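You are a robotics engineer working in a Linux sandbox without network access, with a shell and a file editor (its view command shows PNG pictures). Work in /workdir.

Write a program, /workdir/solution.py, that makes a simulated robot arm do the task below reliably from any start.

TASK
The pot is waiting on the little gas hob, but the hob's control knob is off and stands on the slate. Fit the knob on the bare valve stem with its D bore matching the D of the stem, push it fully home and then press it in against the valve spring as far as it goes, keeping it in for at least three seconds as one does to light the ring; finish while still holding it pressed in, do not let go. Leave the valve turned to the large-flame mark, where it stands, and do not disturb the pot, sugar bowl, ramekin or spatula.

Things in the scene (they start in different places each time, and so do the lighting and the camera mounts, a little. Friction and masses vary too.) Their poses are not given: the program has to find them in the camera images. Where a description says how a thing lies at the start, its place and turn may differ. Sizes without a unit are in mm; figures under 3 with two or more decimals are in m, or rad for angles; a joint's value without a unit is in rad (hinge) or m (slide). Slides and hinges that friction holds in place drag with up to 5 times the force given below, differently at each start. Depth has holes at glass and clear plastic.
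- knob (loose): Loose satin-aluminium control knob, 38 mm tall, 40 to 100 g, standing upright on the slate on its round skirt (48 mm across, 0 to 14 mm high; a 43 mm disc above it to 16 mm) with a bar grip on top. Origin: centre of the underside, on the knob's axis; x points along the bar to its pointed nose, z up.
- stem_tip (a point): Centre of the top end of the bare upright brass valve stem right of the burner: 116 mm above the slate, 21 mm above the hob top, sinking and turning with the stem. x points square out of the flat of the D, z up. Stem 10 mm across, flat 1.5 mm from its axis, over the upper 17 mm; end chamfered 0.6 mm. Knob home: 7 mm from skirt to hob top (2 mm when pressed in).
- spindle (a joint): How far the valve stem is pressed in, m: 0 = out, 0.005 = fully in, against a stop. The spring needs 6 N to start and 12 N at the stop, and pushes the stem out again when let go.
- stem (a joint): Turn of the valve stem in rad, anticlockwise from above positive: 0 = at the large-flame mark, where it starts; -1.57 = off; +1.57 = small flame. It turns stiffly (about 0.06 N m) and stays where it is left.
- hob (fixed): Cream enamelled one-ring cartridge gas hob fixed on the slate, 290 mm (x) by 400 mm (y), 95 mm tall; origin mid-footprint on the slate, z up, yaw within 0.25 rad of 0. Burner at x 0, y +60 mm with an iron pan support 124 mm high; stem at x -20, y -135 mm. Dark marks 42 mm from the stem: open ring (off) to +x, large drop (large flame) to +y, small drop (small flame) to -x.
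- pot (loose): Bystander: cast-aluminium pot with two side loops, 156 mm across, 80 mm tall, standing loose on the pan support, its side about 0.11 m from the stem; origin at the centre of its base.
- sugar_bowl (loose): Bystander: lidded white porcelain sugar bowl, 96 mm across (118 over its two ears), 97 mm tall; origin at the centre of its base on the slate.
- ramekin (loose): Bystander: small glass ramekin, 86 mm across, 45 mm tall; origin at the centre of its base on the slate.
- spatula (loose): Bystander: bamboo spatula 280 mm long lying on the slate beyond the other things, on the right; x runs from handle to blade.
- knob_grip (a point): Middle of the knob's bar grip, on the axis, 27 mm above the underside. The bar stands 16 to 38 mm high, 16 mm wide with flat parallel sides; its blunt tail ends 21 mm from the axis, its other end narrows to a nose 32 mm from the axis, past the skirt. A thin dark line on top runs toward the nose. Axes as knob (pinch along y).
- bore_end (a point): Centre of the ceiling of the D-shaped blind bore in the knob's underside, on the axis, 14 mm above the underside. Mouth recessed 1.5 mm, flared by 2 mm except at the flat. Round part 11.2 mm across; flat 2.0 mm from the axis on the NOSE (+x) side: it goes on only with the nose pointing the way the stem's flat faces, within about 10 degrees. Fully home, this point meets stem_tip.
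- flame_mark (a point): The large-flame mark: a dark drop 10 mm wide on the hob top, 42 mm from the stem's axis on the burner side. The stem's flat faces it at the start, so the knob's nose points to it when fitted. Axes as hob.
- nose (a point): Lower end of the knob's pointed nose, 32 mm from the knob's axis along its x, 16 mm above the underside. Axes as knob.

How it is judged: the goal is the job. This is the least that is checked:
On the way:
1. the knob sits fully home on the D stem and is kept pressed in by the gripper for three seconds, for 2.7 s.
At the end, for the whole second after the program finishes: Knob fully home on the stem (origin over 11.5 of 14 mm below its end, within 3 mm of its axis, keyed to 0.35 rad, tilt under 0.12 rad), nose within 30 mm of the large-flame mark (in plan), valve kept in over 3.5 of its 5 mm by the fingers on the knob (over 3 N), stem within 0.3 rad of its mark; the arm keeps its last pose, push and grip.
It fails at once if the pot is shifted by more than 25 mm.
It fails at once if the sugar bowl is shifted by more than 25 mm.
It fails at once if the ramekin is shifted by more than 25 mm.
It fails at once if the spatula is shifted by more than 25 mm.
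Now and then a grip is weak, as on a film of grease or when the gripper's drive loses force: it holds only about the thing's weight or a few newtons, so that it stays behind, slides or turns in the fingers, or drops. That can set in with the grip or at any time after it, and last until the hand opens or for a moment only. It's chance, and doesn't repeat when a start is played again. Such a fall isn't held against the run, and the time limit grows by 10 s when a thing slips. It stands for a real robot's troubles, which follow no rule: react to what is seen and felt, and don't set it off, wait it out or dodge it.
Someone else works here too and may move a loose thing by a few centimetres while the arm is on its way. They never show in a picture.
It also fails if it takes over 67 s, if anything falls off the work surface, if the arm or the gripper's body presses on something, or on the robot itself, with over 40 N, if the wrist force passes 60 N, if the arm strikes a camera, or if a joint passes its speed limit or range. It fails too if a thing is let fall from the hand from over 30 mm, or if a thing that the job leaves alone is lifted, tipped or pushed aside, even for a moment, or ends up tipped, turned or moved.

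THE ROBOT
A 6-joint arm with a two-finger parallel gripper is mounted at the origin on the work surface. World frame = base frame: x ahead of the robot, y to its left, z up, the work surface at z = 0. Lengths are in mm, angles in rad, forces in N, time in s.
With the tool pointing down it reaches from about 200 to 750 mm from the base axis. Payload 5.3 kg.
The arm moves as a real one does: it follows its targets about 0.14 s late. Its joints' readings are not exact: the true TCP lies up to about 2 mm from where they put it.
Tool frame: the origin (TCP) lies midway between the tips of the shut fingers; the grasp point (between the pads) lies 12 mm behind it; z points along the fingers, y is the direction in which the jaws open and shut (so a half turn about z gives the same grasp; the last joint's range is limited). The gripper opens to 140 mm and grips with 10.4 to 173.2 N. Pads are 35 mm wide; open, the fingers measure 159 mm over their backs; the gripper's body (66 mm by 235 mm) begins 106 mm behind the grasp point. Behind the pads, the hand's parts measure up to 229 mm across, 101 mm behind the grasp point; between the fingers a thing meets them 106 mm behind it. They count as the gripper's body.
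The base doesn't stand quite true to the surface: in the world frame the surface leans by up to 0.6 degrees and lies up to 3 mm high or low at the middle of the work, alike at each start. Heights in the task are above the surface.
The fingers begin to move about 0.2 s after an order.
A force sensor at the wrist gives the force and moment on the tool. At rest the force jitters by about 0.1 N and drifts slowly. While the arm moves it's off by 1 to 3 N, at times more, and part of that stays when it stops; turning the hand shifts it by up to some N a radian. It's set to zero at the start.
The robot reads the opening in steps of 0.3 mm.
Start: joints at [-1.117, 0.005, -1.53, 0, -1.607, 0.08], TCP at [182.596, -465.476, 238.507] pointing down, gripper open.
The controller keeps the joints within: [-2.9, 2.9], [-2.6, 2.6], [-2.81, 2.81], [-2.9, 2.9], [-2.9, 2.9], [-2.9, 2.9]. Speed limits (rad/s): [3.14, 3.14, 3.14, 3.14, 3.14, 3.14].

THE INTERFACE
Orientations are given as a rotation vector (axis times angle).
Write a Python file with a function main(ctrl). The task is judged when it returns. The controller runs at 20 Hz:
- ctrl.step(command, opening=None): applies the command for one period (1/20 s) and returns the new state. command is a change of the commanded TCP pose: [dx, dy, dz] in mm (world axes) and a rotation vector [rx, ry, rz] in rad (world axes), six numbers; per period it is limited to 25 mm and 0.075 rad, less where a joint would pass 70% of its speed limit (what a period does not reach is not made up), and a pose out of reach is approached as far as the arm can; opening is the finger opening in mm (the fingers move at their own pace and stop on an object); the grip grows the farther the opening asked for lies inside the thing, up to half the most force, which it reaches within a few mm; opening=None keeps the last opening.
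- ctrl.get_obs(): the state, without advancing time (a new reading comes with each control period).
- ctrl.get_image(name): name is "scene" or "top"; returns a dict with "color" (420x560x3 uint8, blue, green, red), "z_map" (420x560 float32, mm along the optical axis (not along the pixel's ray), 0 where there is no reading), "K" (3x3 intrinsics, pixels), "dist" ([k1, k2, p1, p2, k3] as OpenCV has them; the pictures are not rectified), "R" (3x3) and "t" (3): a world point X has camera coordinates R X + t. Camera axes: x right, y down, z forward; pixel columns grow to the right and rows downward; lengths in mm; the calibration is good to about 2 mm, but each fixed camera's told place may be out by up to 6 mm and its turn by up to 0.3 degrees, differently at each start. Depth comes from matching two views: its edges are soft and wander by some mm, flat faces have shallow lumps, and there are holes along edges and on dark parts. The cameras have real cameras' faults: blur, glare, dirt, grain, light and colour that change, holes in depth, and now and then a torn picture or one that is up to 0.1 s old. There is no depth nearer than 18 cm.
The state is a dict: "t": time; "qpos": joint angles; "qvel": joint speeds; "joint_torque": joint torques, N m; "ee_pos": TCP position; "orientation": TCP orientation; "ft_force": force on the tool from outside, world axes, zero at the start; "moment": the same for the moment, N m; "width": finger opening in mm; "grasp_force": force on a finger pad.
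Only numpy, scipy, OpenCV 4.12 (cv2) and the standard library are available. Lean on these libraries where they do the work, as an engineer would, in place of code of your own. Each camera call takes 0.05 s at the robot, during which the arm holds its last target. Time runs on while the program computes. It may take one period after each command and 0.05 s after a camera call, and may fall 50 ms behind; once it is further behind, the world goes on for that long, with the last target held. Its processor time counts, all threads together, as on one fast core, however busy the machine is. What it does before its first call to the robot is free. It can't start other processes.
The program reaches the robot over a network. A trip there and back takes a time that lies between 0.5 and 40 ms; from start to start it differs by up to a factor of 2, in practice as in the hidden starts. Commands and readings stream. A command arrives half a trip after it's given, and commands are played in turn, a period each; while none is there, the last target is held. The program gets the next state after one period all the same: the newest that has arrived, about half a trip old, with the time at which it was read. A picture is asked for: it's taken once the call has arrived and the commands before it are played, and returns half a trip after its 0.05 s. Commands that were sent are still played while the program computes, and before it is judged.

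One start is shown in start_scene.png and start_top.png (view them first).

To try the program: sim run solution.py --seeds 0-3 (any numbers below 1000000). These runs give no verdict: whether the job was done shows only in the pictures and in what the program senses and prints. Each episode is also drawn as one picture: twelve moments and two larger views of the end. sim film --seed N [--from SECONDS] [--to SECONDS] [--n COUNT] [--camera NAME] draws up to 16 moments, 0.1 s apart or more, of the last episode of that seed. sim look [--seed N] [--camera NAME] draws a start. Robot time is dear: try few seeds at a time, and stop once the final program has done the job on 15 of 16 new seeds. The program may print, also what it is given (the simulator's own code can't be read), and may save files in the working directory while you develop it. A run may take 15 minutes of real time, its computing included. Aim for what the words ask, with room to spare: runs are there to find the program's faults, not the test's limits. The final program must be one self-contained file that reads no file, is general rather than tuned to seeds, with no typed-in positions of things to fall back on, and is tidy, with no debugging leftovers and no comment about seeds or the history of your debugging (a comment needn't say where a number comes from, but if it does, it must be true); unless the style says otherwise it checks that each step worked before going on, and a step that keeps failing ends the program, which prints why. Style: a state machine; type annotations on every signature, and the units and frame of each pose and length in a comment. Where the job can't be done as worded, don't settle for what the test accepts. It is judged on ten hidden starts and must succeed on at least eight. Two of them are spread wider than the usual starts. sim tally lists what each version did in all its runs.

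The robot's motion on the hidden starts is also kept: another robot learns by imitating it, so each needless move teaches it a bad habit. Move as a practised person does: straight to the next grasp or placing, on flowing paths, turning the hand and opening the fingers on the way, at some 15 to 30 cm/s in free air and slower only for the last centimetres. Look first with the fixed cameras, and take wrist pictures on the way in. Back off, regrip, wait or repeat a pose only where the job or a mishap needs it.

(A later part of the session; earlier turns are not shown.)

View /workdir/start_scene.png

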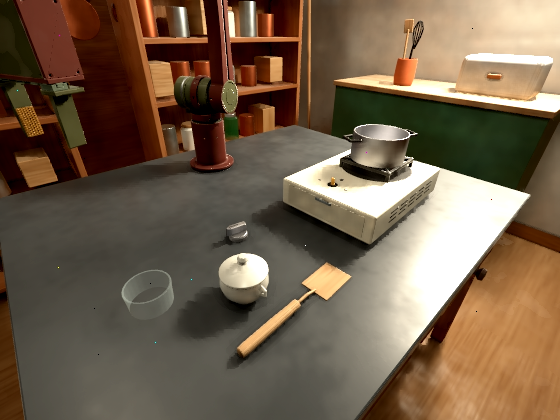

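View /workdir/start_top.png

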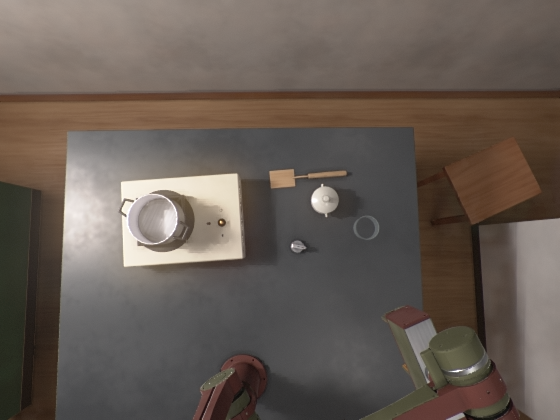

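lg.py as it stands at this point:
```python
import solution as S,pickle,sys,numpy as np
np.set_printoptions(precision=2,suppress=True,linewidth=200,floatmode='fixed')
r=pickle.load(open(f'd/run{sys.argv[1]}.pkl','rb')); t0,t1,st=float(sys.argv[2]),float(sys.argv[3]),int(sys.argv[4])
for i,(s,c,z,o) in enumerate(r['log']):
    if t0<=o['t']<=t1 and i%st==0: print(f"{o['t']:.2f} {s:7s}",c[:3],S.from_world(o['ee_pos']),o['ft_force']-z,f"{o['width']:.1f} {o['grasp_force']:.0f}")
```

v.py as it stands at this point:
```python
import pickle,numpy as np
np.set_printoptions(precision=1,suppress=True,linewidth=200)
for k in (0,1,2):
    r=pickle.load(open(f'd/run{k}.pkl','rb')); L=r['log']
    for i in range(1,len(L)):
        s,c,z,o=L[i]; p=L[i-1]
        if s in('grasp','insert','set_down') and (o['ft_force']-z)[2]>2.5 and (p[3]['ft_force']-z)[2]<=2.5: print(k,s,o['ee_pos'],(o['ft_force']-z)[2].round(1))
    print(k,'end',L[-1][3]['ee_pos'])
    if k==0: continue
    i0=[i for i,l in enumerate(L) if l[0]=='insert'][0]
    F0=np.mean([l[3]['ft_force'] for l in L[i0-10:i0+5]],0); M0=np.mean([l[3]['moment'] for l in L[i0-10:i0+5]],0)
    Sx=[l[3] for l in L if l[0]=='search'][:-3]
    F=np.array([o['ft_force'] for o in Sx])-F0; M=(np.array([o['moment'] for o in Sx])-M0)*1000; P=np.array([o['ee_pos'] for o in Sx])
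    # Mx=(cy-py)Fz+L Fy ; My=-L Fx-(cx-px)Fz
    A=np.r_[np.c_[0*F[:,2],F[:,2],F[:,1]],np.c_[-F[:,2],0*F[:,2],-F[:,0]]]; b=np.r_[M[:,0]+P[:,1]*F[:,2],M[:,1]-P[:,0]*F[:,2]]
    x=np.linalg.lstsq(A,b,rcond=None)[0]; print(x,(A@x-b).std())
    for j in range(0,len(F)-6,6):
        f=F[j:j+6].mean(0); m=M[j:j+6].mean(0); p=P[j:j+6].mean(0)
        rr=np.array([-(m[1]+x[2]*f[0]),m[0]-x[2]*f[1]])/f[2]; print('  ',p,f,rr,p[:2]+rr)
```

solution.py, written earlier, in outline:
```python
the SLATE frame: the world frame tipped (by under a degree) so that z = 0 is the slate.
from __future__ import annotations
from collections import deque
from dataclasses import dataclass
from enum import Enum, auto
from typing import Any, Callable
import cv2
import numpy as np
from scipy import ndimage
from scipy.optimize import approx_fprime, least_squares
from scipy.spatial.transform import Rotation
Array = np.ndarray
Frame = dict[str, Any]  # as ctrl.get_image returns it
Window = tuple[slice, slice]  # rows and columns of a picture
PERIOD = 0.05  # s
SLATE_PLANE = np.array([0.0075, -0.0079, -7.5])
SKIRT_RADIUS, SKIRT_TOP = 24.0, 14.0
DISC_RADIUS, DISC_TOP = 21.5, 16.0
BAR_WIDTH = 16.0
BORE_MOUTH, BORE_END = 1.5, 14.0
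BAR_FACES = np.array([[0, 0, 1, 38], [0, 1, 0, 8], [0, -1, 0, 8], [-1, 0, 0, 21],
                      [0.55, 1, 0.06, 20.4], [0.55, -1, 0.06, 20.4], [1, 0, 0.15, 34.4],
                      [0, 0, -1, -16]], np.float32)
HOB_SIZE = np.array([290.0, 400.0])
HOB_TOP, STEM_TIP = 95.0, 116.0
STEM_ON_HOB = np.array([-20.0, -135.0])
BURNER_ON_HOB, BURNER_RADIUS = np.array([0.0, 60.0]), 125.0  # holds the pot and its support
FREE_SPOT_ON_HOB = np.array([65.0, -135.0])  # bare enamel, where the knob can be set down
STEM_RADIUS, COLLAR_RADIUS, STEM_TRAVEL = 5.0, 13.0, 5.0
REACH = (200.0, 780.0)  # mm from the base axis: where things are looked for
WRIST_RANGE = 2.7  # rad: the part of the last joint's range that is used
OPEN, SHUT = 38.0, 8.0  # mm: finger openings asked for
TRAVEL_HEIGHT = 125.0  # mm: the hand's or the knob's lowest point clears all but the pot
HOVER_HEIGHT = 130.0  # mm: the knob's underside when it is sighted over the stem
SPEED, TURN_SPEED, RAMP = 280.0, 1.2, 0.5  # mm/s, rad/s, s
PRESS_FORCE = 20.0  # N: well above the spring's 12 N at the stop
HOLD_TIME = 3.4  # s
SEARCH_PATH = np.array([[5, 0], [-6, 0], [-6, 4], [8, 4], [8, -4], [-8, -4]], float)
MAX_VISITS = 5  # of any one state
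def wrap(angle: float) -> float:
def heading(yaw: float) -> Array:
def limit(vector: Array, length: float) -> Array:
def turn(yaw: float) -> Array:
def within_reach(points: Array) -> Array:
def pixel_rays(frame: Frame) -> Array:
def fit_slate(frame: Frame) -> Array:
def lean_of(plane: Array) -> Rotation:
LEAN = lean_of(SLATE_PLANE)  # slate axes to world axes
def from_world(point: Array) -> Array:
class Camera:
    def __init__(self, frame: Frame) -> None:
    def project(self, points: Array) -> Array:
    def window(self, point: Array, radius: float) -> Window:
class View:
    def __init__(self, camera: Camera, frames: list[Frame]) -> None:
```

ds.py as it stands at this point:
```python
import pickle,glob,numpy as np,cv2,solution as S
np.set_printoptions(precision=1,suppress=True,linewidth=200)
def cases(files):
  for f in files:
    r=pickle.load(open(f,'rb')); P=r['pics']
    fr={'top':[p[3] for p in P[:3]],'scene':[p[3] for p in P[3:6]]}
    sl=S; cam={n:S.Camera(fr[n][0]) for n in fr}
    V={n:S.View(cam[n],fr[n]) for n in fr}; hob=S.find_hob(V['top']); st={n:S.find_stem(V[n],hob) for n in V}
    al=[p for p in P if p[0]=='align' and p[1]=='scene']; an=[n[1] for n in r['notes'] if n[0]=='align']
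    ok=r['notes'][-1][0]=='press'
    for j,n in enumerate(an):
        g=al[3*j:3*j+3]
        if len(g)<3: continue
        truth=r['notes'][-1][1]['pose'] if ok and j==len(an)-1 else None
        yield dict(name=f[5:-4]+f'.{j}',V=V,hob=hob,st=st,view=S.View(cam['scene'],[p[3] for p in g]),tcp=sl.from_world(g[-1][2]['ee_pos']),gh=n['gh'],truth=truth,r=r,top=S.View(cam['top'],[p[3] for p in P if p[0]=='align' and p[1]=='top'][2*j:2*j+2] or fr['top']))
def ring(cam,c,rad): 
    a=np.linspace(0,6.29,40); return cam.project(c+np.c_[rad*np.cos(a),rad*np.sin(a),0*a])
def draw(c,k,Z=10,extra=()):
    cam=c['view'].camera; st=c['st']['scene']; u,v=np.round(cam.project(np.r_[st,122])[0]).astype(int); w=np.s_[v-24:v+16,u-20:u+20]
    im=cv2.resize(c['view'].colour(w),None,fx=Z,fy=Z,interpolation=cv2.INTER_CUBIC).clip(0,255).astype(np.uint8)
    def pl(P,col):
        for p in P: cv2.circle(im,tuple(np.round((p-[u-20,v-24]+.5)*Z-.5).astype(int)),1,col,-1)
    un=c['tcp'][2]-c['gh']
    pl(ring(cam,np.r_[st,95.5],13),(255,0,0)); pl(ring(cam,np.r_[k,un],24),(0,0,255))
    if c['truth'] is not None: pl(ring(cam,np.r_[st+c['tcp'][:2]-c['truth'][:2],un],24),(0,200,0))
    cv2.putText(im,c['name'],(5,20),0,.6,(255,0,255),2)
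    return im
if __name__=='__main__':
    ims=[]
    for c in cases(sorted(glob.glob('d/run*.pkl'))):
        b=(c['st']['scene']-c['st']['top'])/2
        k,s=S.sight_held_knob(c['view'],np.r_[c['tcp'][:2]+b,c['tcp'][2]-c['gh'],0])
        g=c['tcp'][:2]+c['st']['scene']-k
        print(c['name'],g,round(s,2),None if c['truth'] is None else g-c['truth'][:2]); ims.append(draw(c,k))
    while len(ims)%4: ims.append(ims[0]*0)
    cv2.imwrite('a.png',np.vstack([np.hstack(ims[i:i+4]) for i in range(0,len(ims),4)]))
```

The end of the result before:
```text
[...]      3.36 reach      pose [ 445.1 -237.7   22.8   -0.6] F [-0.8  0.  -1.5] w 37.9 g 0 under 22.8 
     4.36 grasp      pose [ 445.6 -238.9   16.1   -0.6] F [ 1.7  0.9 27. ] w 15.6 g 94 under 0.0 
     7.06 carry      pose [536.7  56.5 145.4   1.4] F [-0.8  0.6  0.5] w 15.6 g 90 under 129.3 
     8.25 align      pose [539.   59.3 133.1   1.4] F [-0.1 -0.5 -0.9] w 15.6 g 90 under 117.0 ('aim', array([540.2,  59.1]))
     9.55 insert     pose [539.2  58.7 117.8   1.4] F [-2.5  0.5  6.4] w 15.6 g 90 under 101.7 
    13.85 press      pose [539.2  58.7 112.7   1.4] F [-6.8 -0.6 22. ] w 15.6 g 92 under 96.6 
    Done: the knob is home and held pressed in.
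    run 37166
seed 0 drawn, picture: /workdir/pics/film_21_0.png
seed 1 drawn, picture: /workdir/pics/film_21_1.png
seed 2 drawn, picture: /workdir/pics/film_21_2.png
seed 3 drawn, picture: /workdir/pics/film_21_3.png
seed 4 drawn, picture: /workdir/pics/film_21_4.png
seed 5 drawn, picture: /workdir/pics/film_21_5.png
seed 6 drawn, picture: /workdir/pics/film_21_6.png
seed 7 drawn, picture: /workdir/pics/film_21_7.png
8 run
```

```bash
cd /workdir; python3 lg.py 29994 3.4 5.0 1;python3 lg.py 30181 5.2 6.1 1; python3 lg.py 54769 13.8 22 3; python3 ds.py
```

View /workdir/a.png

```text
3.43 reach   [ 535.34 -363.17   20.43] [ 535.32 -363.29   30.61] [-1.69 -0.37 -0.32] 37.9 0
3.48 reach   [ 535.34 -363.17   20.04] [ 535.21 -363.24   26.58] [-1.59  0.07 -1.17] 37.9 0
3.53 reach   [ 535.34 -363.17   20.00] [ 535.19 -363.23   23.77] [-1.21 -0.33 -1.41] 37.9 0
3.58 grasp   [ 535.34 -363.17   19.50] [ 535.23 -363.28   22.06] [-0.03 -0.24  0.38] 37.9 0
3.63 grasp   [ 535.34 -363.17   19.00] [ 535.31 -363.35   21.18] [-0.26 -0.27  0.36] 37.9 0
3.68 grasp   [ 535.34 -363.17   18.50] [ 535.44 -363.44   20.73] [ 0.03 -0.19  1.09] 37.9 0
3.73 grasp   [ 535.34 -363.17   18.00] [ 535.58 -363.52   20.38] [ 0.04 -0.19  1.11] 37.9 0
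3.78 grasp   [ 535.34 -363.17   17.50] [ 535.62 -363.56   19.95] [ 0.04 -0.37  1.35] 37.9 0
3.83 grasp   [ 535.34 -363.17   17.00] [ 535.61 -363.55   19.48] [ 0.13 -0.31  1.34] 37.9 0
3.88 grasp   [ 535.34 -363.17   16.50] [ 535.60 -363.54   18.98] [ 0.14 -0.25  1.19] 37.9 0
3.93 grasp   [ 535.34 -363.17   16.00] [ 535.57 -363.52   18.44] [-0.19 -0.03  0.92] 37.9 0
3.98 grasp   [ 535.34 -363.17   15.50] [ 535.56 -363.50   17.93] [-0.17 -0.12  1.35] 37.9 0
4.03 grasp   [ 535.34 -363.17   15.00] [ 535.51 -363.48   17.37] [-0.22  0.03  1.39] 37.9 0
4.08 grasp   [ 535.34 -363.17   14.50] [ 535.49 -363.46   16.84] [ 0.02 -0.31  1.27] 37.9 0
4.13 grasp   [ 535.34 -363.17   14.00] [ 535.48 -363.45   16.32] [ 0.10 -0.67  1.28] 37.9 0
4.18 grasp   [ 535.34 -363.17   13.50] [ 535.46 -363.44   15.80] [ 0.04 -0.35  1.77] 37.9 0
4.23 grasp   [ 535.34 -363.17   13.00] [ 535.52 -363.48   15.47] [-0.62  0.21  5.83] 37.9 2
4.28 grasp   [ 535.34 -363.17   15.47] [ 535.55 -363.49   15.33] [-1.55  0.99  8.85] 37.9 3
4.33 grasp   [ 535.34 -363.17   16.07] [ 535.58 -363.51   15.25] [-2.22  1.46 10.85] 37.9 4
4.38 grasp   [ 535.34 -363.17   16.07] [ 535.56 -363.51   15.25] [-2.18  1.41 10.89] 37.9 4
4.43 grasp   [ 535.34 -363.17   16.07] [ 535.58 -363.51   15.25] [-2.24  1.54 10.94] 37.9 4
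4.48 grasp   [ 535.34 -363.17   16.07] [ 535.57 -363.53   15.27] [-2.24  1.50 10.88] 37.9 4
4.53 grasp   [ 535.34 -363.17   16.07] [ 535.58 -363.51   15.26] [-2.17  2.19 11.34] 37.6 6
4.58 grasp   [ 535.34 -363.17   16.07] [ 535.80 -363.74   15.63] [-0.37  3.50 36.48] 30.0 18
4.63 grasp   [ 535.34 -363.17   16.07] [ 535.82 -363.97   15.74] [ 0.88  3.81 40.65] 17.9 22
4.68 carry   [ 535.34 -363.17   16.28] [ 535.80 -364.03   15.75] [ 0.55  2.45 37.79] 15.9 98
4.73 carry   [ 535.34 -363.17   17.60] [ 535.82 -364.03   15.77] [ 0.86  2.76 37.52] 15.9 98
4.78 carry   [ 535.34 -363.17   20.87] [ 535.81 -364.03   15.76] [ 0.73  2.75 37.38] 15.9 98
4.83 carry   [ 535.34 -363.17   26.57] [ 535.82 -364.04   15.77] [-0.35  3.20 35.34] 15.9 98
4.88 carry   [ 535.34 -363.17   34.87] [ 535.86 -364.07   15.82] [-2.90  3.91 28.03] 15.9 97
4.93 carry   [ 535.34 -363.17   45.60] [ 535.60 -363.92   16.01] [ 2.75 -1.49  3.30] 15.9 93
4.98 carry   [ 535.34 -363.17   58.28] [ 533.45 -362.65   17.16] [ 0.56 -0.18 -3.10] 15.9 92
5.21 grasp   [ 430.68 -224.46   16.00] [ 430.93 -224.76   18.35] [-0.33 -0.46  1.02] 37.9 0
5.26 grasp   [ 430.68 -224.46   15.50] [ 430.89 -224.75   17.82] [ 0.05 -0.48  1.18] 37.9 0
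5.31 grasp   [ 430.68 -224.46   15.00] [ 430.86 -224.75   17.28] [ 0.00 -0.38  0.98] 37.9 0
5.36 grasp   [ 430.68 -224.46   14.50] [ 430.85 -224.73   16.76] [-0.00 -0.26  1.30] 37.9 0
5.41 grasp   [ 430.68 -224.46   14.00] [ 430.81 -224.71   16.30] [-1.23 -0.15  6.15] 37.9 3
5.46 grasp   [ 430.68 -224.46   16.30] [ 430.82 -224.74   16.17] [-2.47  0.44 11.31] 37.9 5
5.51 grasp   [ 430.68 -224.46   16.90] [ 430.84 -224.75   16.12] [-3.13  0.63 13.12] 37.9 6
5.56 grasp   [ 430.68 -224.46   16.90] [ 430.85 -224.75   16.13] [-2.93  0.75 13.19] 37.9 6
5.61 grasp   [ 430.68 -224.46   16.90] [ 430.83 -224.75   16.11] [-3.01  0.74 13.26] 37.9 6
5.66 grasp   [ 430.68 -224.46   16.90] [ 430.84 -224.75   16.12] [-3.02  0.69 13.26] 37.9 6
5.71 grasp   [ 430.68 -224.46   16.90] [ 430.82 -224.76   16.11] [-3.81 -0.12 13.33] 36.8 6
5.76 grasp   [ 430.68 -224.46   16.90] [ 430.88 -224.81   16.17] [-4.05 -0.58 18.43] 27.9 8
5.81 grasp   [ 430.68 -224.46   16.90] [ 430.97 -224.85   16.23] [-0.15 -1.20 21.46] 16.5 32
5.86 carry   [ 430.68 -224.46   17.11] [ 430.96 -224.83   16.23] [-2.13 -0.26 22.16] 15.9 91
5.91 carry   [ 430.68 -224.46   18.43] [ 430.97 -224.81   16.23] [-2.12 -0.21 22.21] 15.9 91
5.96 carry   [ 430.68 -224.46   21.70] [ 430.95 -224.82   16.23] [-2.17 -0.24 22.22] 15.9 91
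6.01 carry   [ 430.68 -224.46   27.40] [ 430.95 -224.83   16.22] [-2.15 -0.17 22.23] 15.9 91
6.06 carry   [ 430.68 -224.46   35.70] [ 430.94 -224.81   16.24] [-0.81 -1.44 16.82] 15.9 90
13.83 search  [563.79  55.49 128.95] [565.91  56.78 127.05] [-5.85 -7.61  6.33] 15.6 92
13.98 search  [563.05  54.54 129.23] [565.90  56.78 127.05] [-6.08 -7.29  6.31] 15.6 92
14.13 search  [562.81  54.56 129.50] [565.78  56.44 127.47] [0.40 0.95 5.30] 15.6 92
14.28 insert  [565.92  56.39 128.83] [565.66  56.13 128.33] [5.95 4.82 1.24] 15.6 92
14.43 insert  [566.63  56.94 126.73] [565.66  56.15 128.31] [6.09 4.63 1.54] 15.6 92
14.58 insert  [567.35  57.48 124.63] [565.68  56.14 128.34] [6.17 4.65 1.77] 15.6 92
14.73 insert  [567.83  57.77 122.53] [566.04  56.09 127.22] [ 1.74 -0.45  6.15] 15.6 92
14.88 search  [569.77  58.58 122.10] [566.24  56.09 124.87] [-1.15 -3.49  8.26] 15.6 92
15.03 search  [570.25  58.08 122.60] [566.48  56.06 122.88] [-6.63 -7.65  9.48] 15.6 92
15.18 press   [566.37  55.93 122.06] [566.66  55.90 122.30] [-6.57 -7.21  8.79] 15.6 92
15.33 press   [566.26  55.77 121.24] [566.80  55.43 122.05] [-1.92 -3.51  9.15] 15.6 92
15.48 press   [566.24  55.74 120.46] [566.79  55.40 121.24] [-1.88 -3.19 10.37] 15.6 92
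15.63 press   [566.24  55.73 119.76] [566.77  55.41 120.65] [-2.04 -3.47 10.95] 15.6 92
15.78 press   [566.23  55.71 119.09] [566.79  55.40 120.18] [-2.34 -3.52 12.16] 15.6 92
15.93 press   [566.21  55.69 118.50] [566.76  55.36 119.65] [-2.50 -3.74 11.52] 15.6 92
16.08 press   [566.19  55.66 117.89] [566.74  55.33 119.26] [-2.87 -3.61 13.87] 15.6 93
16.23 press   [566.18  55.65 117.47] [566.76  55.33 119.02] [-3.87 -3.49 16.78] 15.6 93
16.38 press   [566.16  55.62 117.18] [566.67  55.28 118.49] [-2.99 -3.92 11.45] 15.6 92
16.53 press   [566.13  55.58 116.54] [566.62  55.28 118.07] [-2.82 -3.71 11.55] 15.6 92
16.68 press   [566.11  55.56 116.07] [566.62  55.28 117.90] [-3.91 -3.89 16.70] 15.6 93
16.83 press   [566.10  55.54 115.99] [566.58  55.26 117.68] [-5.06 -5.14 12.63] 15.6 92
16.98 press   [565.98  55.37 115.32] [566.13  55.06 116.83] [-3.51 -5.05  9.81] 15.6 92
17.13 press   [565.88  55.23 114.56] [566.01  54.88 116.25] [-3.83 -4.51  9.86] 15.6 92
17.28 press   [565.79  55.13 113.80] [565.89  54.79 115.56] [-4.17 -3.78  9.96] 15.6 92
17.43 press   [565.69  55.04 113.04] [565.74  54.71 114.87] [-4.34 -3.62  9.63] 15.6 92
17.58 press   [565.59  54.95 112.27] [565.70  54.68 114.20] [-4.23 -3.19 10.05] 15.6 92
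17.73 press   [565.50  54.89 111.53] [565.69  54.68 113.59] [-4.17 -2.67 10.58] 15.6 92
17.88 press   [565.43  54.85 110.84] [565.69  54.69 113.02] [-4.31 -2.59 11.22] 15.6 92
18.03 press   [565.38  54.82 110.33] [565.70  54.69 112.75] [-5.71 -2.19 17.83] 15.6 93
18.18 press   [565.35  54.81 110.28] [565.73  54.68 112.70] [-6.78 -2.14 21.85] 15.6 94
18.33 press   [565.31  54.79 110.40] [565.74  54.68 112.69] [-7.13 -2.08 22.75] 15.6 94
18.48 press   [565.28  54.78 110.61] [565.75  54.68 112.69] [-6.98 -2.14 22.79] 15.6 94
18.63 press   [565.25  54.77 110.82] [565.72  54.69 112.68] [-7.18 -2.02 22.79] 15.6 94
18.78 press   [565.21  54.76 111.03] [565.74  54.69 112.70] [-7.05 -2.08 22.77] 15.6 94
18.93 press   [565.17  54.75 111.24] [565.74  54.67 112.70] [-7.00 -2.16 22.75] 15.6 94
19.08 press   [565.14  54.74 111.46] [565.73  54.68 112.68] [-7.06 -2.19 22.74] 15.6 94
19.23 press   [565.11  54.72 111.67] [565.74  54.68 112.69] [-7.00 -2.09 22.84] 15.6 94
19.38 press   [565.08  54.71 111.88] [565.74  54.69 112.69] [-7.13 -2.10 22.83] 15.6 94
19.53 press   [565.05  54.70 112.09] [565.74  54.68 112.70] [-7.03 -2.11 22.82] 15.6 94
19.68 press   [565.01  54.69 112.31] [565.74  54.69 112.69] [-7.01 -2.03 22.85] 15.6 94
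19.83 press   [564.98  54.68 112.52] [565.73  54.68 112.69] [-7.08 -2.12 22.74] 15.6 94
19.98 press   [564.95  54.67 112.73] [565.74  54.70 112.70] [-7.06 -2.08 22.77] 15.6 94
20.13 press   [564.92  54.66 112.94] [565.74  54.69 112.69] [-7.03 -2.05 22.83] 15.6 94
20.28 press   [564.89  54.65 113.16] [565.75  54.68 112.71] [-7.13 -2.15 22.82] 15.6 94
20.43 press   [564.85  54.64 113.37] [565.72  54.69 112.69] [-7.02 -2.11 22.75] 15.6 94
20.58 press   [564.80  54.62 113.51] [565.73  54.68 112.76] [-6.80 -2.45 17.70] 15.6 93
20.73 press   [564.70  54.58 113.32] [565.72  54.69 112.78] [-6.82 -2.57 16.88] 15.6 93
20.88 press   [564.58  54.53 113.07] [565.74  54.68 112.80] [-6.73 -2.79 16.15] 15.6 93
21.03 press   [564.45  54.48 112.77] [565.73  54.69 112.81] [-6.64 -2.61 15.49] 15.6 93
21.18 press   [564.32  54.42 112.42] [565.72  54.68 112.81] [-6.69 -2.71 14.94] 15.6 93
21.33 press   [564.27  54.40 112.10] [565.63  54.67 112.80] [-2.01 -1.74 15.35] 15.6 93
21.48 press   [564.27  54.40 111.75] [565.61  54.66 112.80] [-0.30 -1.44 15.59] 15.6 93
21.63 press   [564.27  54.40 111.48] [565.61  54.66 112.75] [-1.98 -1.62 18.28] 15.6 93
21.78 press   [564.27  54.40 111.48] [565.63  54.68 112.75] [-2.52 -1.58 19.40] 15.6 93
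21.93 press   [564.27  54.40 111.48] [565.63  54.67 112.75] [-2.51 -1.58 19.45] 15.6 93
09618.0 [506.5  -0.6] 0.79 [-1.1  2.2]
29994.0 [527.6   5.7] 0.8 [-0.2 -1. ]
30181.0 [525.4 -10.7] 0.25 [-5.   2.3]
37166.0 [540.   57.9] 0.98 [ 0.8 -0.8]
42306.0 [545.9  -1.7] 0.8 [ 2.3 -3.8]
47327.0 [549.8  21.9] 0.85 [ 0.9 -1. ]
54769.0 [570.8  51.7] 0.37 [ 5.1 -3. ]
79476.0 [580.6  58.1] 0.57 [-0.1 -0.7]
```

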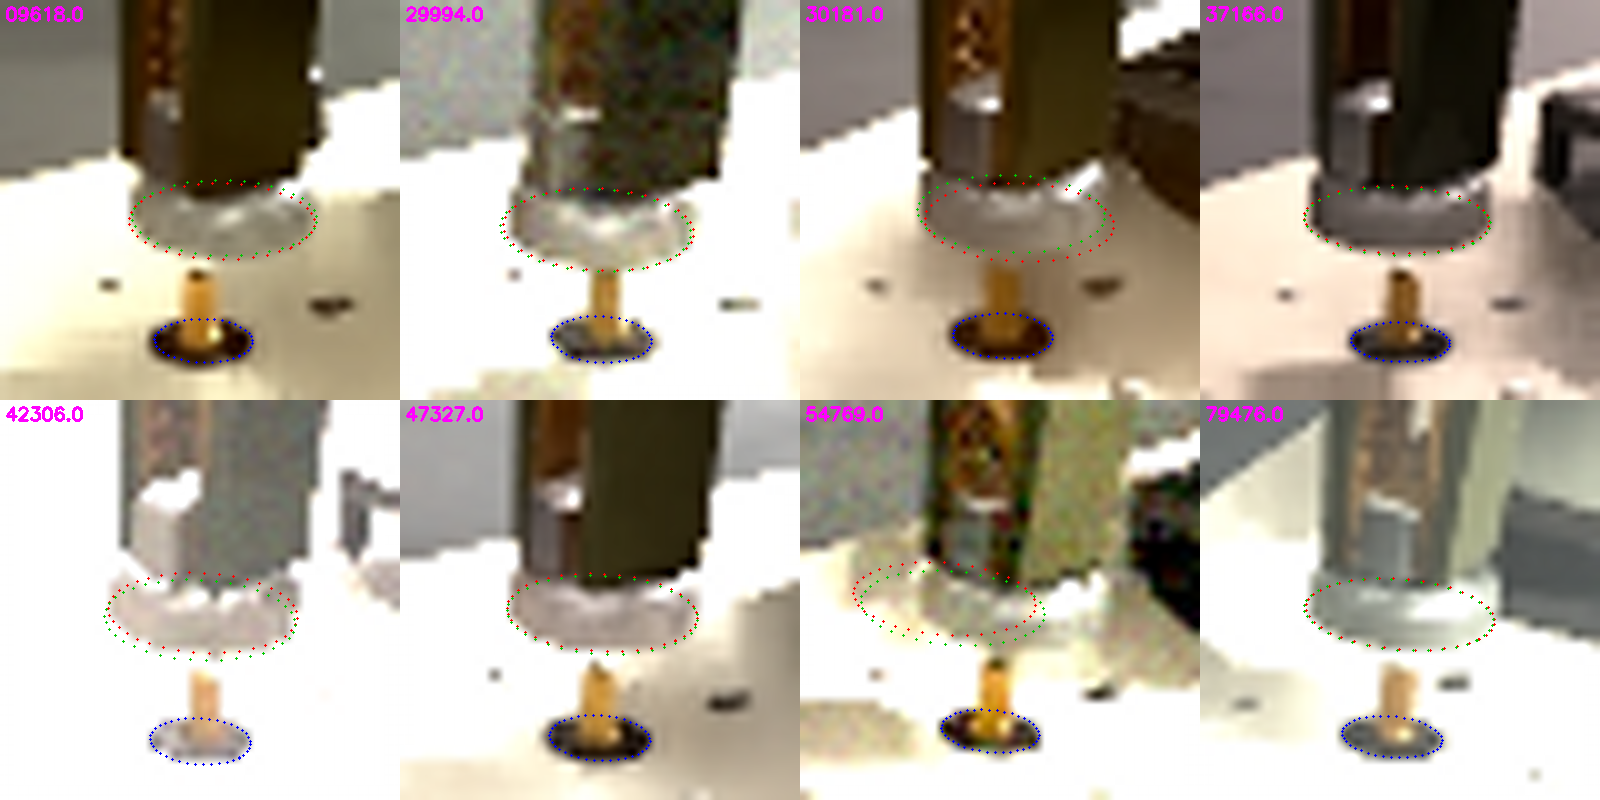

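```bash
cd /workdir; cat > v.py <<'E'
from ds import *
rows=[]
for c in cases(sorted(glob.glob('d/run*.pkl'))):
    st=c['st']['scene']; cam=c['view'].camera; un=c['tcp'][2]-c['gh']; T=c['truth'][:2]
    u,v=np.round(cam.project(np.r_[st,135])[0]).astype(int); w=np.s_[v-24:v+16,u-20:u+20]
    k=np.r_[st+c['tcp'][:2]-T,un]; z0=cam.rotation[2]@(k-cam.centre); r=[]
    for z in (c['view'].frames[0]['z_map'][w],c['view'].depth[w]):
        a=cv2.applyColorMap(np.clip((z-z0+45)*3,0,255).astype(np.uint8),cv2.COLORMAP_TURBO); a[z==0]=0
        a=cv2.resize(a,None,fx=8,fy=8,interpolation=cv2.INTER_NEAREST)
        for p in ring(cam,k,24): cv2.circle(a,tuple(np.round((p-[u-20,v-24]+.5)*8-.5).astype(int)),1,(255,255,255),-1)
        r.append(a)
    cam=c['top'].camera; k=np.r_[c['st']['top']+c['tcp'][:2]-T,un+6]; u,v=np.round(cam.project(k)[0]).astype(int); w=np.s_[v-20:v+20,u-20:u+20]
    a=cv2.resize(c['top'].colour(w),None,fx=8,fy=8,interpolation=cv2.INTER_CUBIC).clip(0,255).astype(np.uint8)
    for p in ring(cam,k,24)[::2]: cv2.circle(a,tuple(np.round((p-[u-20,v-20]+.5)*8-.5).astype(int)),1,(0,255,0),-1)
    cv2.putText(a,c['name'],(5,20),0,.6,(255,0,255),2)
    rows.append(np.hstack(r+[a]))
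cv2.imwrite('a.png',np.vstack([np.hstack(rows[i:i+2]) for i in range(0,8,2)]))
E
python3 v.py
```

View /workdir/a.png

View /workdir/pics/film_21_5.png

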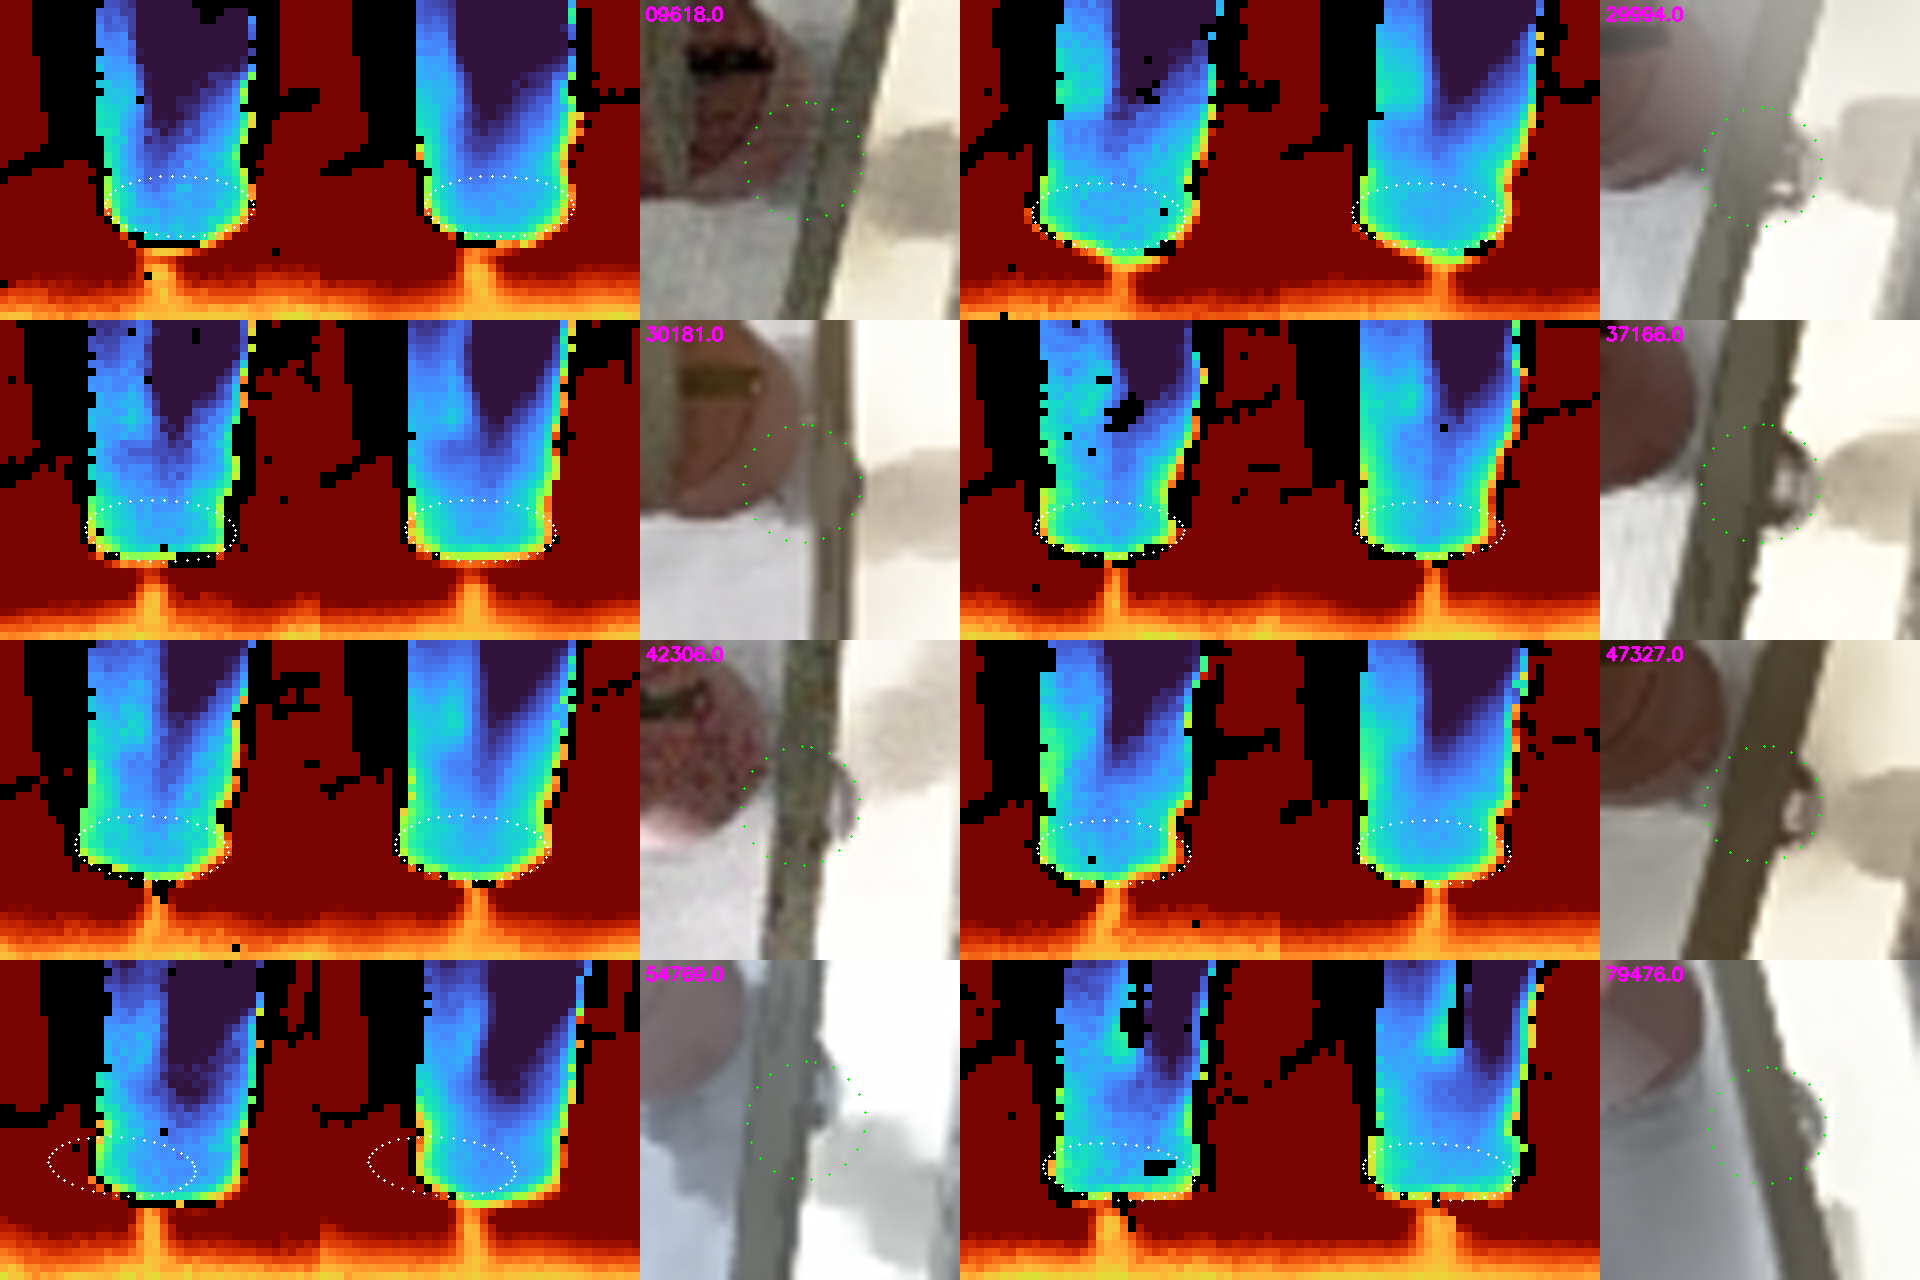

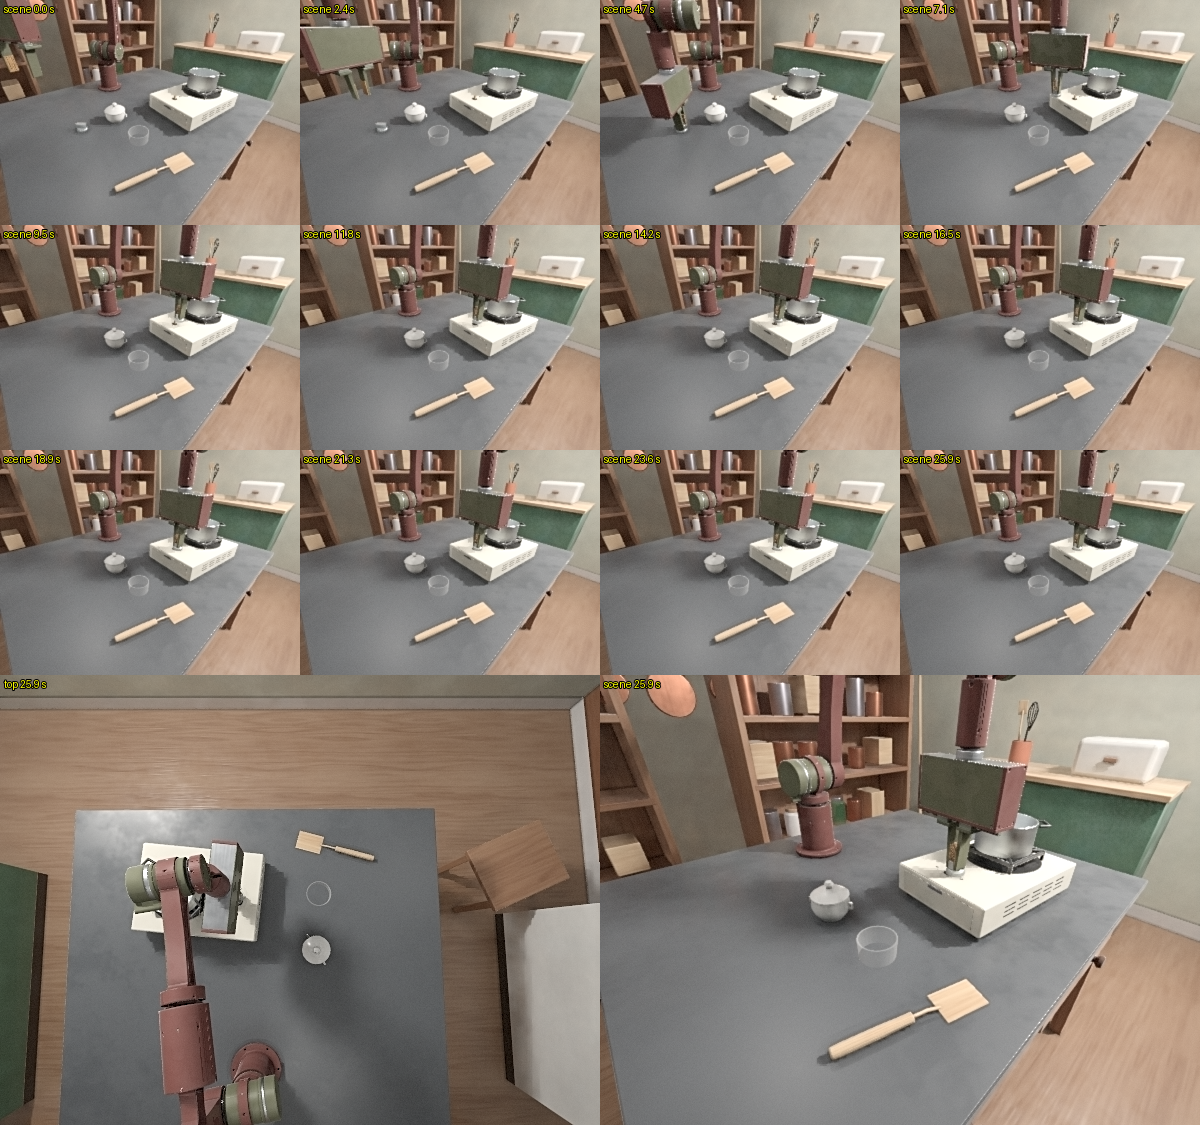

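```bash
cd /workdir; python3 - <<'E'
t=open('ds.py').read()
t=t.replace("truth=r['notes'][-1][1]['pose'] if ok and j==len(an)-1 else None","truth=S.from_world(r['log'][-1][3]['ee_pos']) if ok and j==len(an)-1 and '54769' not in f else None")
t=t.replace("gh=n['gh']","gh=n['gh'] if truth is None else truth[2]-96.8").replace("name=f[5:-4]","name=f.split('run')[1][:-4]")
open('ds.py','w').write(t)
E
cat > v.py <<'E'
from ds import *
from solution import *
C=[c for c in cases(sorted(glob.glob('d/run*.pkl')+glob.glob('d/old/run*.pkl'))) if c['truth'] is not None]
def fit(view,pose,sig,clip,free_z,top=17):
    patch=Patch(view,pose[:3]+[0,0,8],50); cam=view.camera
    far=cam.rotation[2]@(pose[:3]-cam.centre)+clip
    meas=np.minimum(patch.depth,far)
    for it in range(2):
        # rays that pass the axis below the finger tips
        r=cam.rays[patch.window]; o=cam.centre-pose[:3]
        t=-(r[...,:2]@o[:2])/(r[...,:2]**2).sum(-1); h=o[2]+t*r[...,2]; side=np.linalg.norm(o[:2]+t[...,None]*r[...,:2],axis=-1)
        valid=(patch.depth>0)&(h<np.where(side>17,top-3,top-8))&(h>-22)&(side<36)&~((h<-6)&(side<9))
        def err(p):
            q=np.r_[p[:2],p[2] if free_z else pose[2],pose[3]]
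            d=cast_knob(patch.centre,patch.rays,q)[0]
            return (patch.blurred(np.minimum(d,far),sig)-meas)[valid]/3
        p,c=refine(err,pose[:3] if free_z else pose[:2],[1.2]*(2+free_z))
        pose=np.r_[p,pose[len(p):]]
    return pose,c/valid.sum()
for sig,clip,fz in [(.6,25,0),(1,25,0),(1,10,0),(1,45,0),(1.3,45,0),(.6,25,1),(1,25,1),(1,45,1)]:
    E=[]
    for c in C:
        b=(c['st']['scene']-c['st']['top'])/2; un=c['tcp'][2]-c['gh']
        p,cost=fit(c['view'],np.r_[c['tcp'][:2]+b,un,c['hob'].yaw+np.pi/2],sig,clip,fz)
        e=p[:2]-(c['st']['scene']+c['tcp'][:2]-c['truth'][:2]); d=p[:2]-c['view'].camera.centre[:2]; d/=np.linalg.norm(d)
        E.append([e@d,e@[d[1],-d[0]],p[2]-un,cost])
    E=np.array(E); print(sig,clip,fz,'mean',E.mean(0),'sd',E.std(0),'\n  range',E[:,0],'\n  lat',E[:,1])
E=[]
for c in C:
    k0=c['st']['scene']+c['tcp'][:2]-c['truth'][:2]
    p,s=sight_held_knob(c['view'],np.r_[k0,c['tcp'][2]-c['gh'],0]); e=p-k0;d=p[:2]-c['view'].camera.centre[:2]; d/=np.linalg.norm(d)
    E.append([e@d,e@[d[1],-d[0]],s])
print(np.array(E).T,[c['name'] for c in C])
E
python3 v.py
```

```text
0.6 25 0 mean [ 1.1 -1.4  0.   0.3] sd [1.7 1.8 0.  0.1] 
  range [-0.8  1.5 -0.6 -1.7  0.7  2.5  3.   3.3  2.6  0.8] 
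  lat [-2.  -1.4  0.3 -2.5  1.2 -2.  -4.2 -1.  -3.5  1.2]
1 25 0 mean [ 0.6 -1.3  0.   0.4] sd [1.6 1.6 0.  0.1] 
  range [-1.4  0.9 -1.1 -1.7  0.1  2.1  2.5  2.6  2.3  0.1] 
  lat [-2.1 -1.5  0.1 -2.   1.1 -1.5 -3.9 -1.  -3.4  1. ]
1 10 0 mean [ 1.2 -1.6  0.   0.3] sd [1.6 1.7 0.  0.1] 
  range [-1.2  2.  -0.2 -0.7  0.4  2.6  3.1  3.1  2.7  0.6] 
  lat [-2.7 -1.6 -0.1 -2.5  0.9 -2.4 -3.6 -1.5 -3.8  1.1]
1 45 0 mean [-0.5 -0.9  0.   0.5] sd [1.6 1.5 0.  0.1] 
  range [-2.7 -0.8 -2.7 -2.2 -1.4  0.8  1.3  1.6  1.3 -0.3] 
  lat [-1.9 -1.1  0.6 -1.4  1.4 -1.4 -3.2 -0.8 -2.8  1.1]
1.3 45 0 mean [-1.  -0.8  0.   0.7] sd [1.9 1.3 0.  0.1] 
  range [-3.1 -1.5 -3.  -3.3 -2.3  0.1  2.3  1.1  0.6 -0.7] 
  lat [-2.1 -1.   0.5 -1.6  1.5 -1.3 -2.1 -0.5 -2.7  0.8]
0.6 25 1 mean [ 1.  -1.3  0.3  0.3] sd [1.6 1.7 0.7 0.1] 
  range [-1.7  1.5  0.3 -1.8  0.8  2.3  3.2  2.9  1.4  0.7] 
  lat [-2.  -1.5  0.2 -2.3  1.1 -1.5 -4.2 -1.1 -3.1  1.2]
1 25 1 mean [ 0.4 -1.2  0.4  0.3] sd [1.7 1.5 0.8 0.1] 
  range [-2.4  0.6 -0.1 -1.5 -0.2  1.8  3.3  2.2  1.1 -1. ] 
  lat [-2.  -1.6  0.1 -2.   1.2 -1.4 -3.4 -0.9 -3.1  1.1]
1 45 1 mean [-0.1 -1.  -0.4  0.5] sd [1.9 1.5 0.7 0.1] 
  range [-3.2 -0.4 -0.7 -2.5 -1.   2.1  3.1  1.1  1.1 -0.6] 
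  lat [-2.  -1.1  0.8 -1.5  1.5 -1.4 -3.4 -0.8 -2.6  0.8]
[[-2.3  1.4 -0.1 -2.6  1.8 -5.   0.6  4.1  0.9  1.2]
 [-0.4  0.2  0.9 -0.7  1.   2.1 -0.1  0.7  0.2  0.3]
 [ 0.8  0.9  0.6  0.8  0.8  0.2  1.   0.8  0.9  0.6]] ['0.0', '1.0', '2.1', '09618.0', '29994.0', '30181.0', '37166.0', '42306.0', '47327.0', '79476.0']
```

```bash
cd /workdir; python3 - <<'E'
t=open('v.py').read()
t=t[:t.index('for sig,clip,fz')]+'''
def faces(view,hob,stem):
    P=view.points().reshape(-1,3); P=P[(P[:,2]>30)&(P[:,2]<78)]
    L=(P[:,:2]-stem)@turn(hob.yaw)[:2,:2]+STEM_ON_HOB
    a=L[(abs(L[:,1]+200)<12)&(abs(L[:,0])<125)]; b=L[(abs(L[:,0]-145)<12)&(L[:,1]>-180)&(L[:,1]<0)]
    pa=np.polyfit(a[:,0]+20,a[:,1]+200,1); pb=np.polyfit(b[:,1]+135,b[:,0]-145,1)
    return turn(hob.yaw)[:2,:2]@[pb[1],pa[1]],np.degrees([pa[0],-pb[0]])
def edges(view,pose):
    cam=view.camera; window=cam.window(pose[:3],60); col=view.colour(window)
    toward=cam.centre[:2]-pose[:2]
    angles=np.arctan2(toward[1],toward[0])+np.r_[[-np.pi/2]*3,np.linspace(-1.4,1.4,19),[np.pi/2]*3]
    heights=np.r_[9,6,3,np.zeros(19),3,6,9]
    outline=cam.project(pose[:3]+np.c_[24*heading(angles).T,heights])-[window[1].start,window[0].start]
    along=np.gradient(outline,axis=0); outward=along[:,::-1]*[-1,1]/np.linalg.norm(along,axis=1)[:,None]
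    o,*m=cam.project(pose[:3]+np.array([[0,0,0],[1,0,0],[0,1,0]])); J=outward@(np.array(m)-o).T
    off=np.arange(-2.5,2.51,.1)
    prof=cv2.remap(cv2.GaussianBlur(col.mean(2),(0,0),.5),(outline[:,None]+off[:,None]*outward[:,None]).astype(np.float32),None,cv2.INTER_CUBIC)
    g=prof[:,10:]-prof[:,:-10]; return J,off[5:-5][g.argmax(1)],g.max(1),prof[:,-5]
for c in C:
    b=(c['st']['scene']-c['st']['top'])/2; un=c['tcp'][2]-c['gh']; st=c['st']['scene']
    p,cost=fit(c['view'],np.r_[c['tcp'][:2]+b,un,c['hob'].yaw+np.pi/2],1,35,0)
    k0=st+c['tcp'][:2]-c['truth'][:2]
    d=p[:2]-c['view'].camera.centre[:2]; d/=np.linalg.norm(d); B=np.array([d,[d[1],-d[0]]])
    f,y=faces(c['V']['scene'],c['hob'],st)
    J,o,g,out=edges(c['view'],p); w=np.clip(g/30,0,1)*(abs(o)<1.9)
    r1=least_squares(lambda x:np.r_[w*(J@x-o)/.3,x/3],np.zeros(2),loss='cauchy').x
    r2=least_squares(lambda x:np.r_[w*(J@x[:2]+x[2]-o)/.3,x[:2]/3,x[2]/.3],np.zeros(3),loss='cauchy').x
    print(f"{c['name']:8s}",'depth',B@(p[:2]-k0),'faces',B@f,y,'edge',B@(p[:2]+r1-k0),'shr',B@(p[:2]+r2[:2]-k0),r2[2].round(2),w.mean().round(2),(out>250).mean(),'prior',B@(c['tcp'][:2]+b-k0))
'''
open('v2.py','w').write(t)
E
python3 v2.py
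```

```text
0.0      depth [-1.8 -2. ] faces [-2.  -1.9] [ 0.1 -0.3] edge [-1.3  0. ] shr [-3. -0.] -0.26 0.89 0.32 prior [-2.6 -5.2]
1.0      depth [-0.1 -1.3] faces [-1.2 -1. ] [0.9 0.6] edge [2.5 0.3] shr [1.6 0.3] -0.15 1.0 0.88 prior [ 4.7 -0.9]
2.1      depth [-2.1  0.4] faces [-1.1  0.4] [-0.5  0.5] edge [-0.3  1.5] shr [-2.3  0.9] -0.33 0.82 0.64 prior [1.4 1.9]
09618.0  depth [-1.9 -1.8] faces [-1.8 -2.4] [-0.1 -0.3] edge [-1.3 -0.4] shr [-2.  -0.4] -0.1 0.94 0.24 prior [-2.  -4.6]
29994.0  depth [-0.5  1.3] faces [-2.1 -0.4] [0.9 0.7] edge [2.6 1.4] shr [0.1 1.2] -0.36 0.94 0.84 prior [7.1 3.1]
30181.0  depth [ 1.8 -1.4] faces [-0.9 -1.4] [1.1 0.4] edge [-1.   0.4] shr [-1.4  0.1] -0.1 0.5 0.12 prior [-1.  -0.6]
37166.0  depth [ 2.8 -3.4] faces [-0.5 -1. ] [ 0.  -0.4] edge [1.  0.6] shr [-0.9  0.4] -0.25 1.0 0.0 prior [0.5 2.8]
42306.0  depth [ 2.3 -0.8] faces [ 0.2 -0.3] [0.4 0.1] edge [4.9 0.8] shr [4.  0.8] -0.13 0.99 0.92 prior [0.3 1.9]
47327.0  depth [ 2.  -2.9] faces [-1.5 -1.4] [0.8 0.8] edge [1.9 0.3] shr [0.9 0.3] -0.13 0.99 0.6 prior [-0.8  1.3]
79476.0  depth [-0.3  0.8] faces [-1.8  0.3] [-0.3  0.3] edge [1.2 1.1] shr [-0.   0.7] -0.2 0.86 0.68 prior [0.2 1.7]
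```

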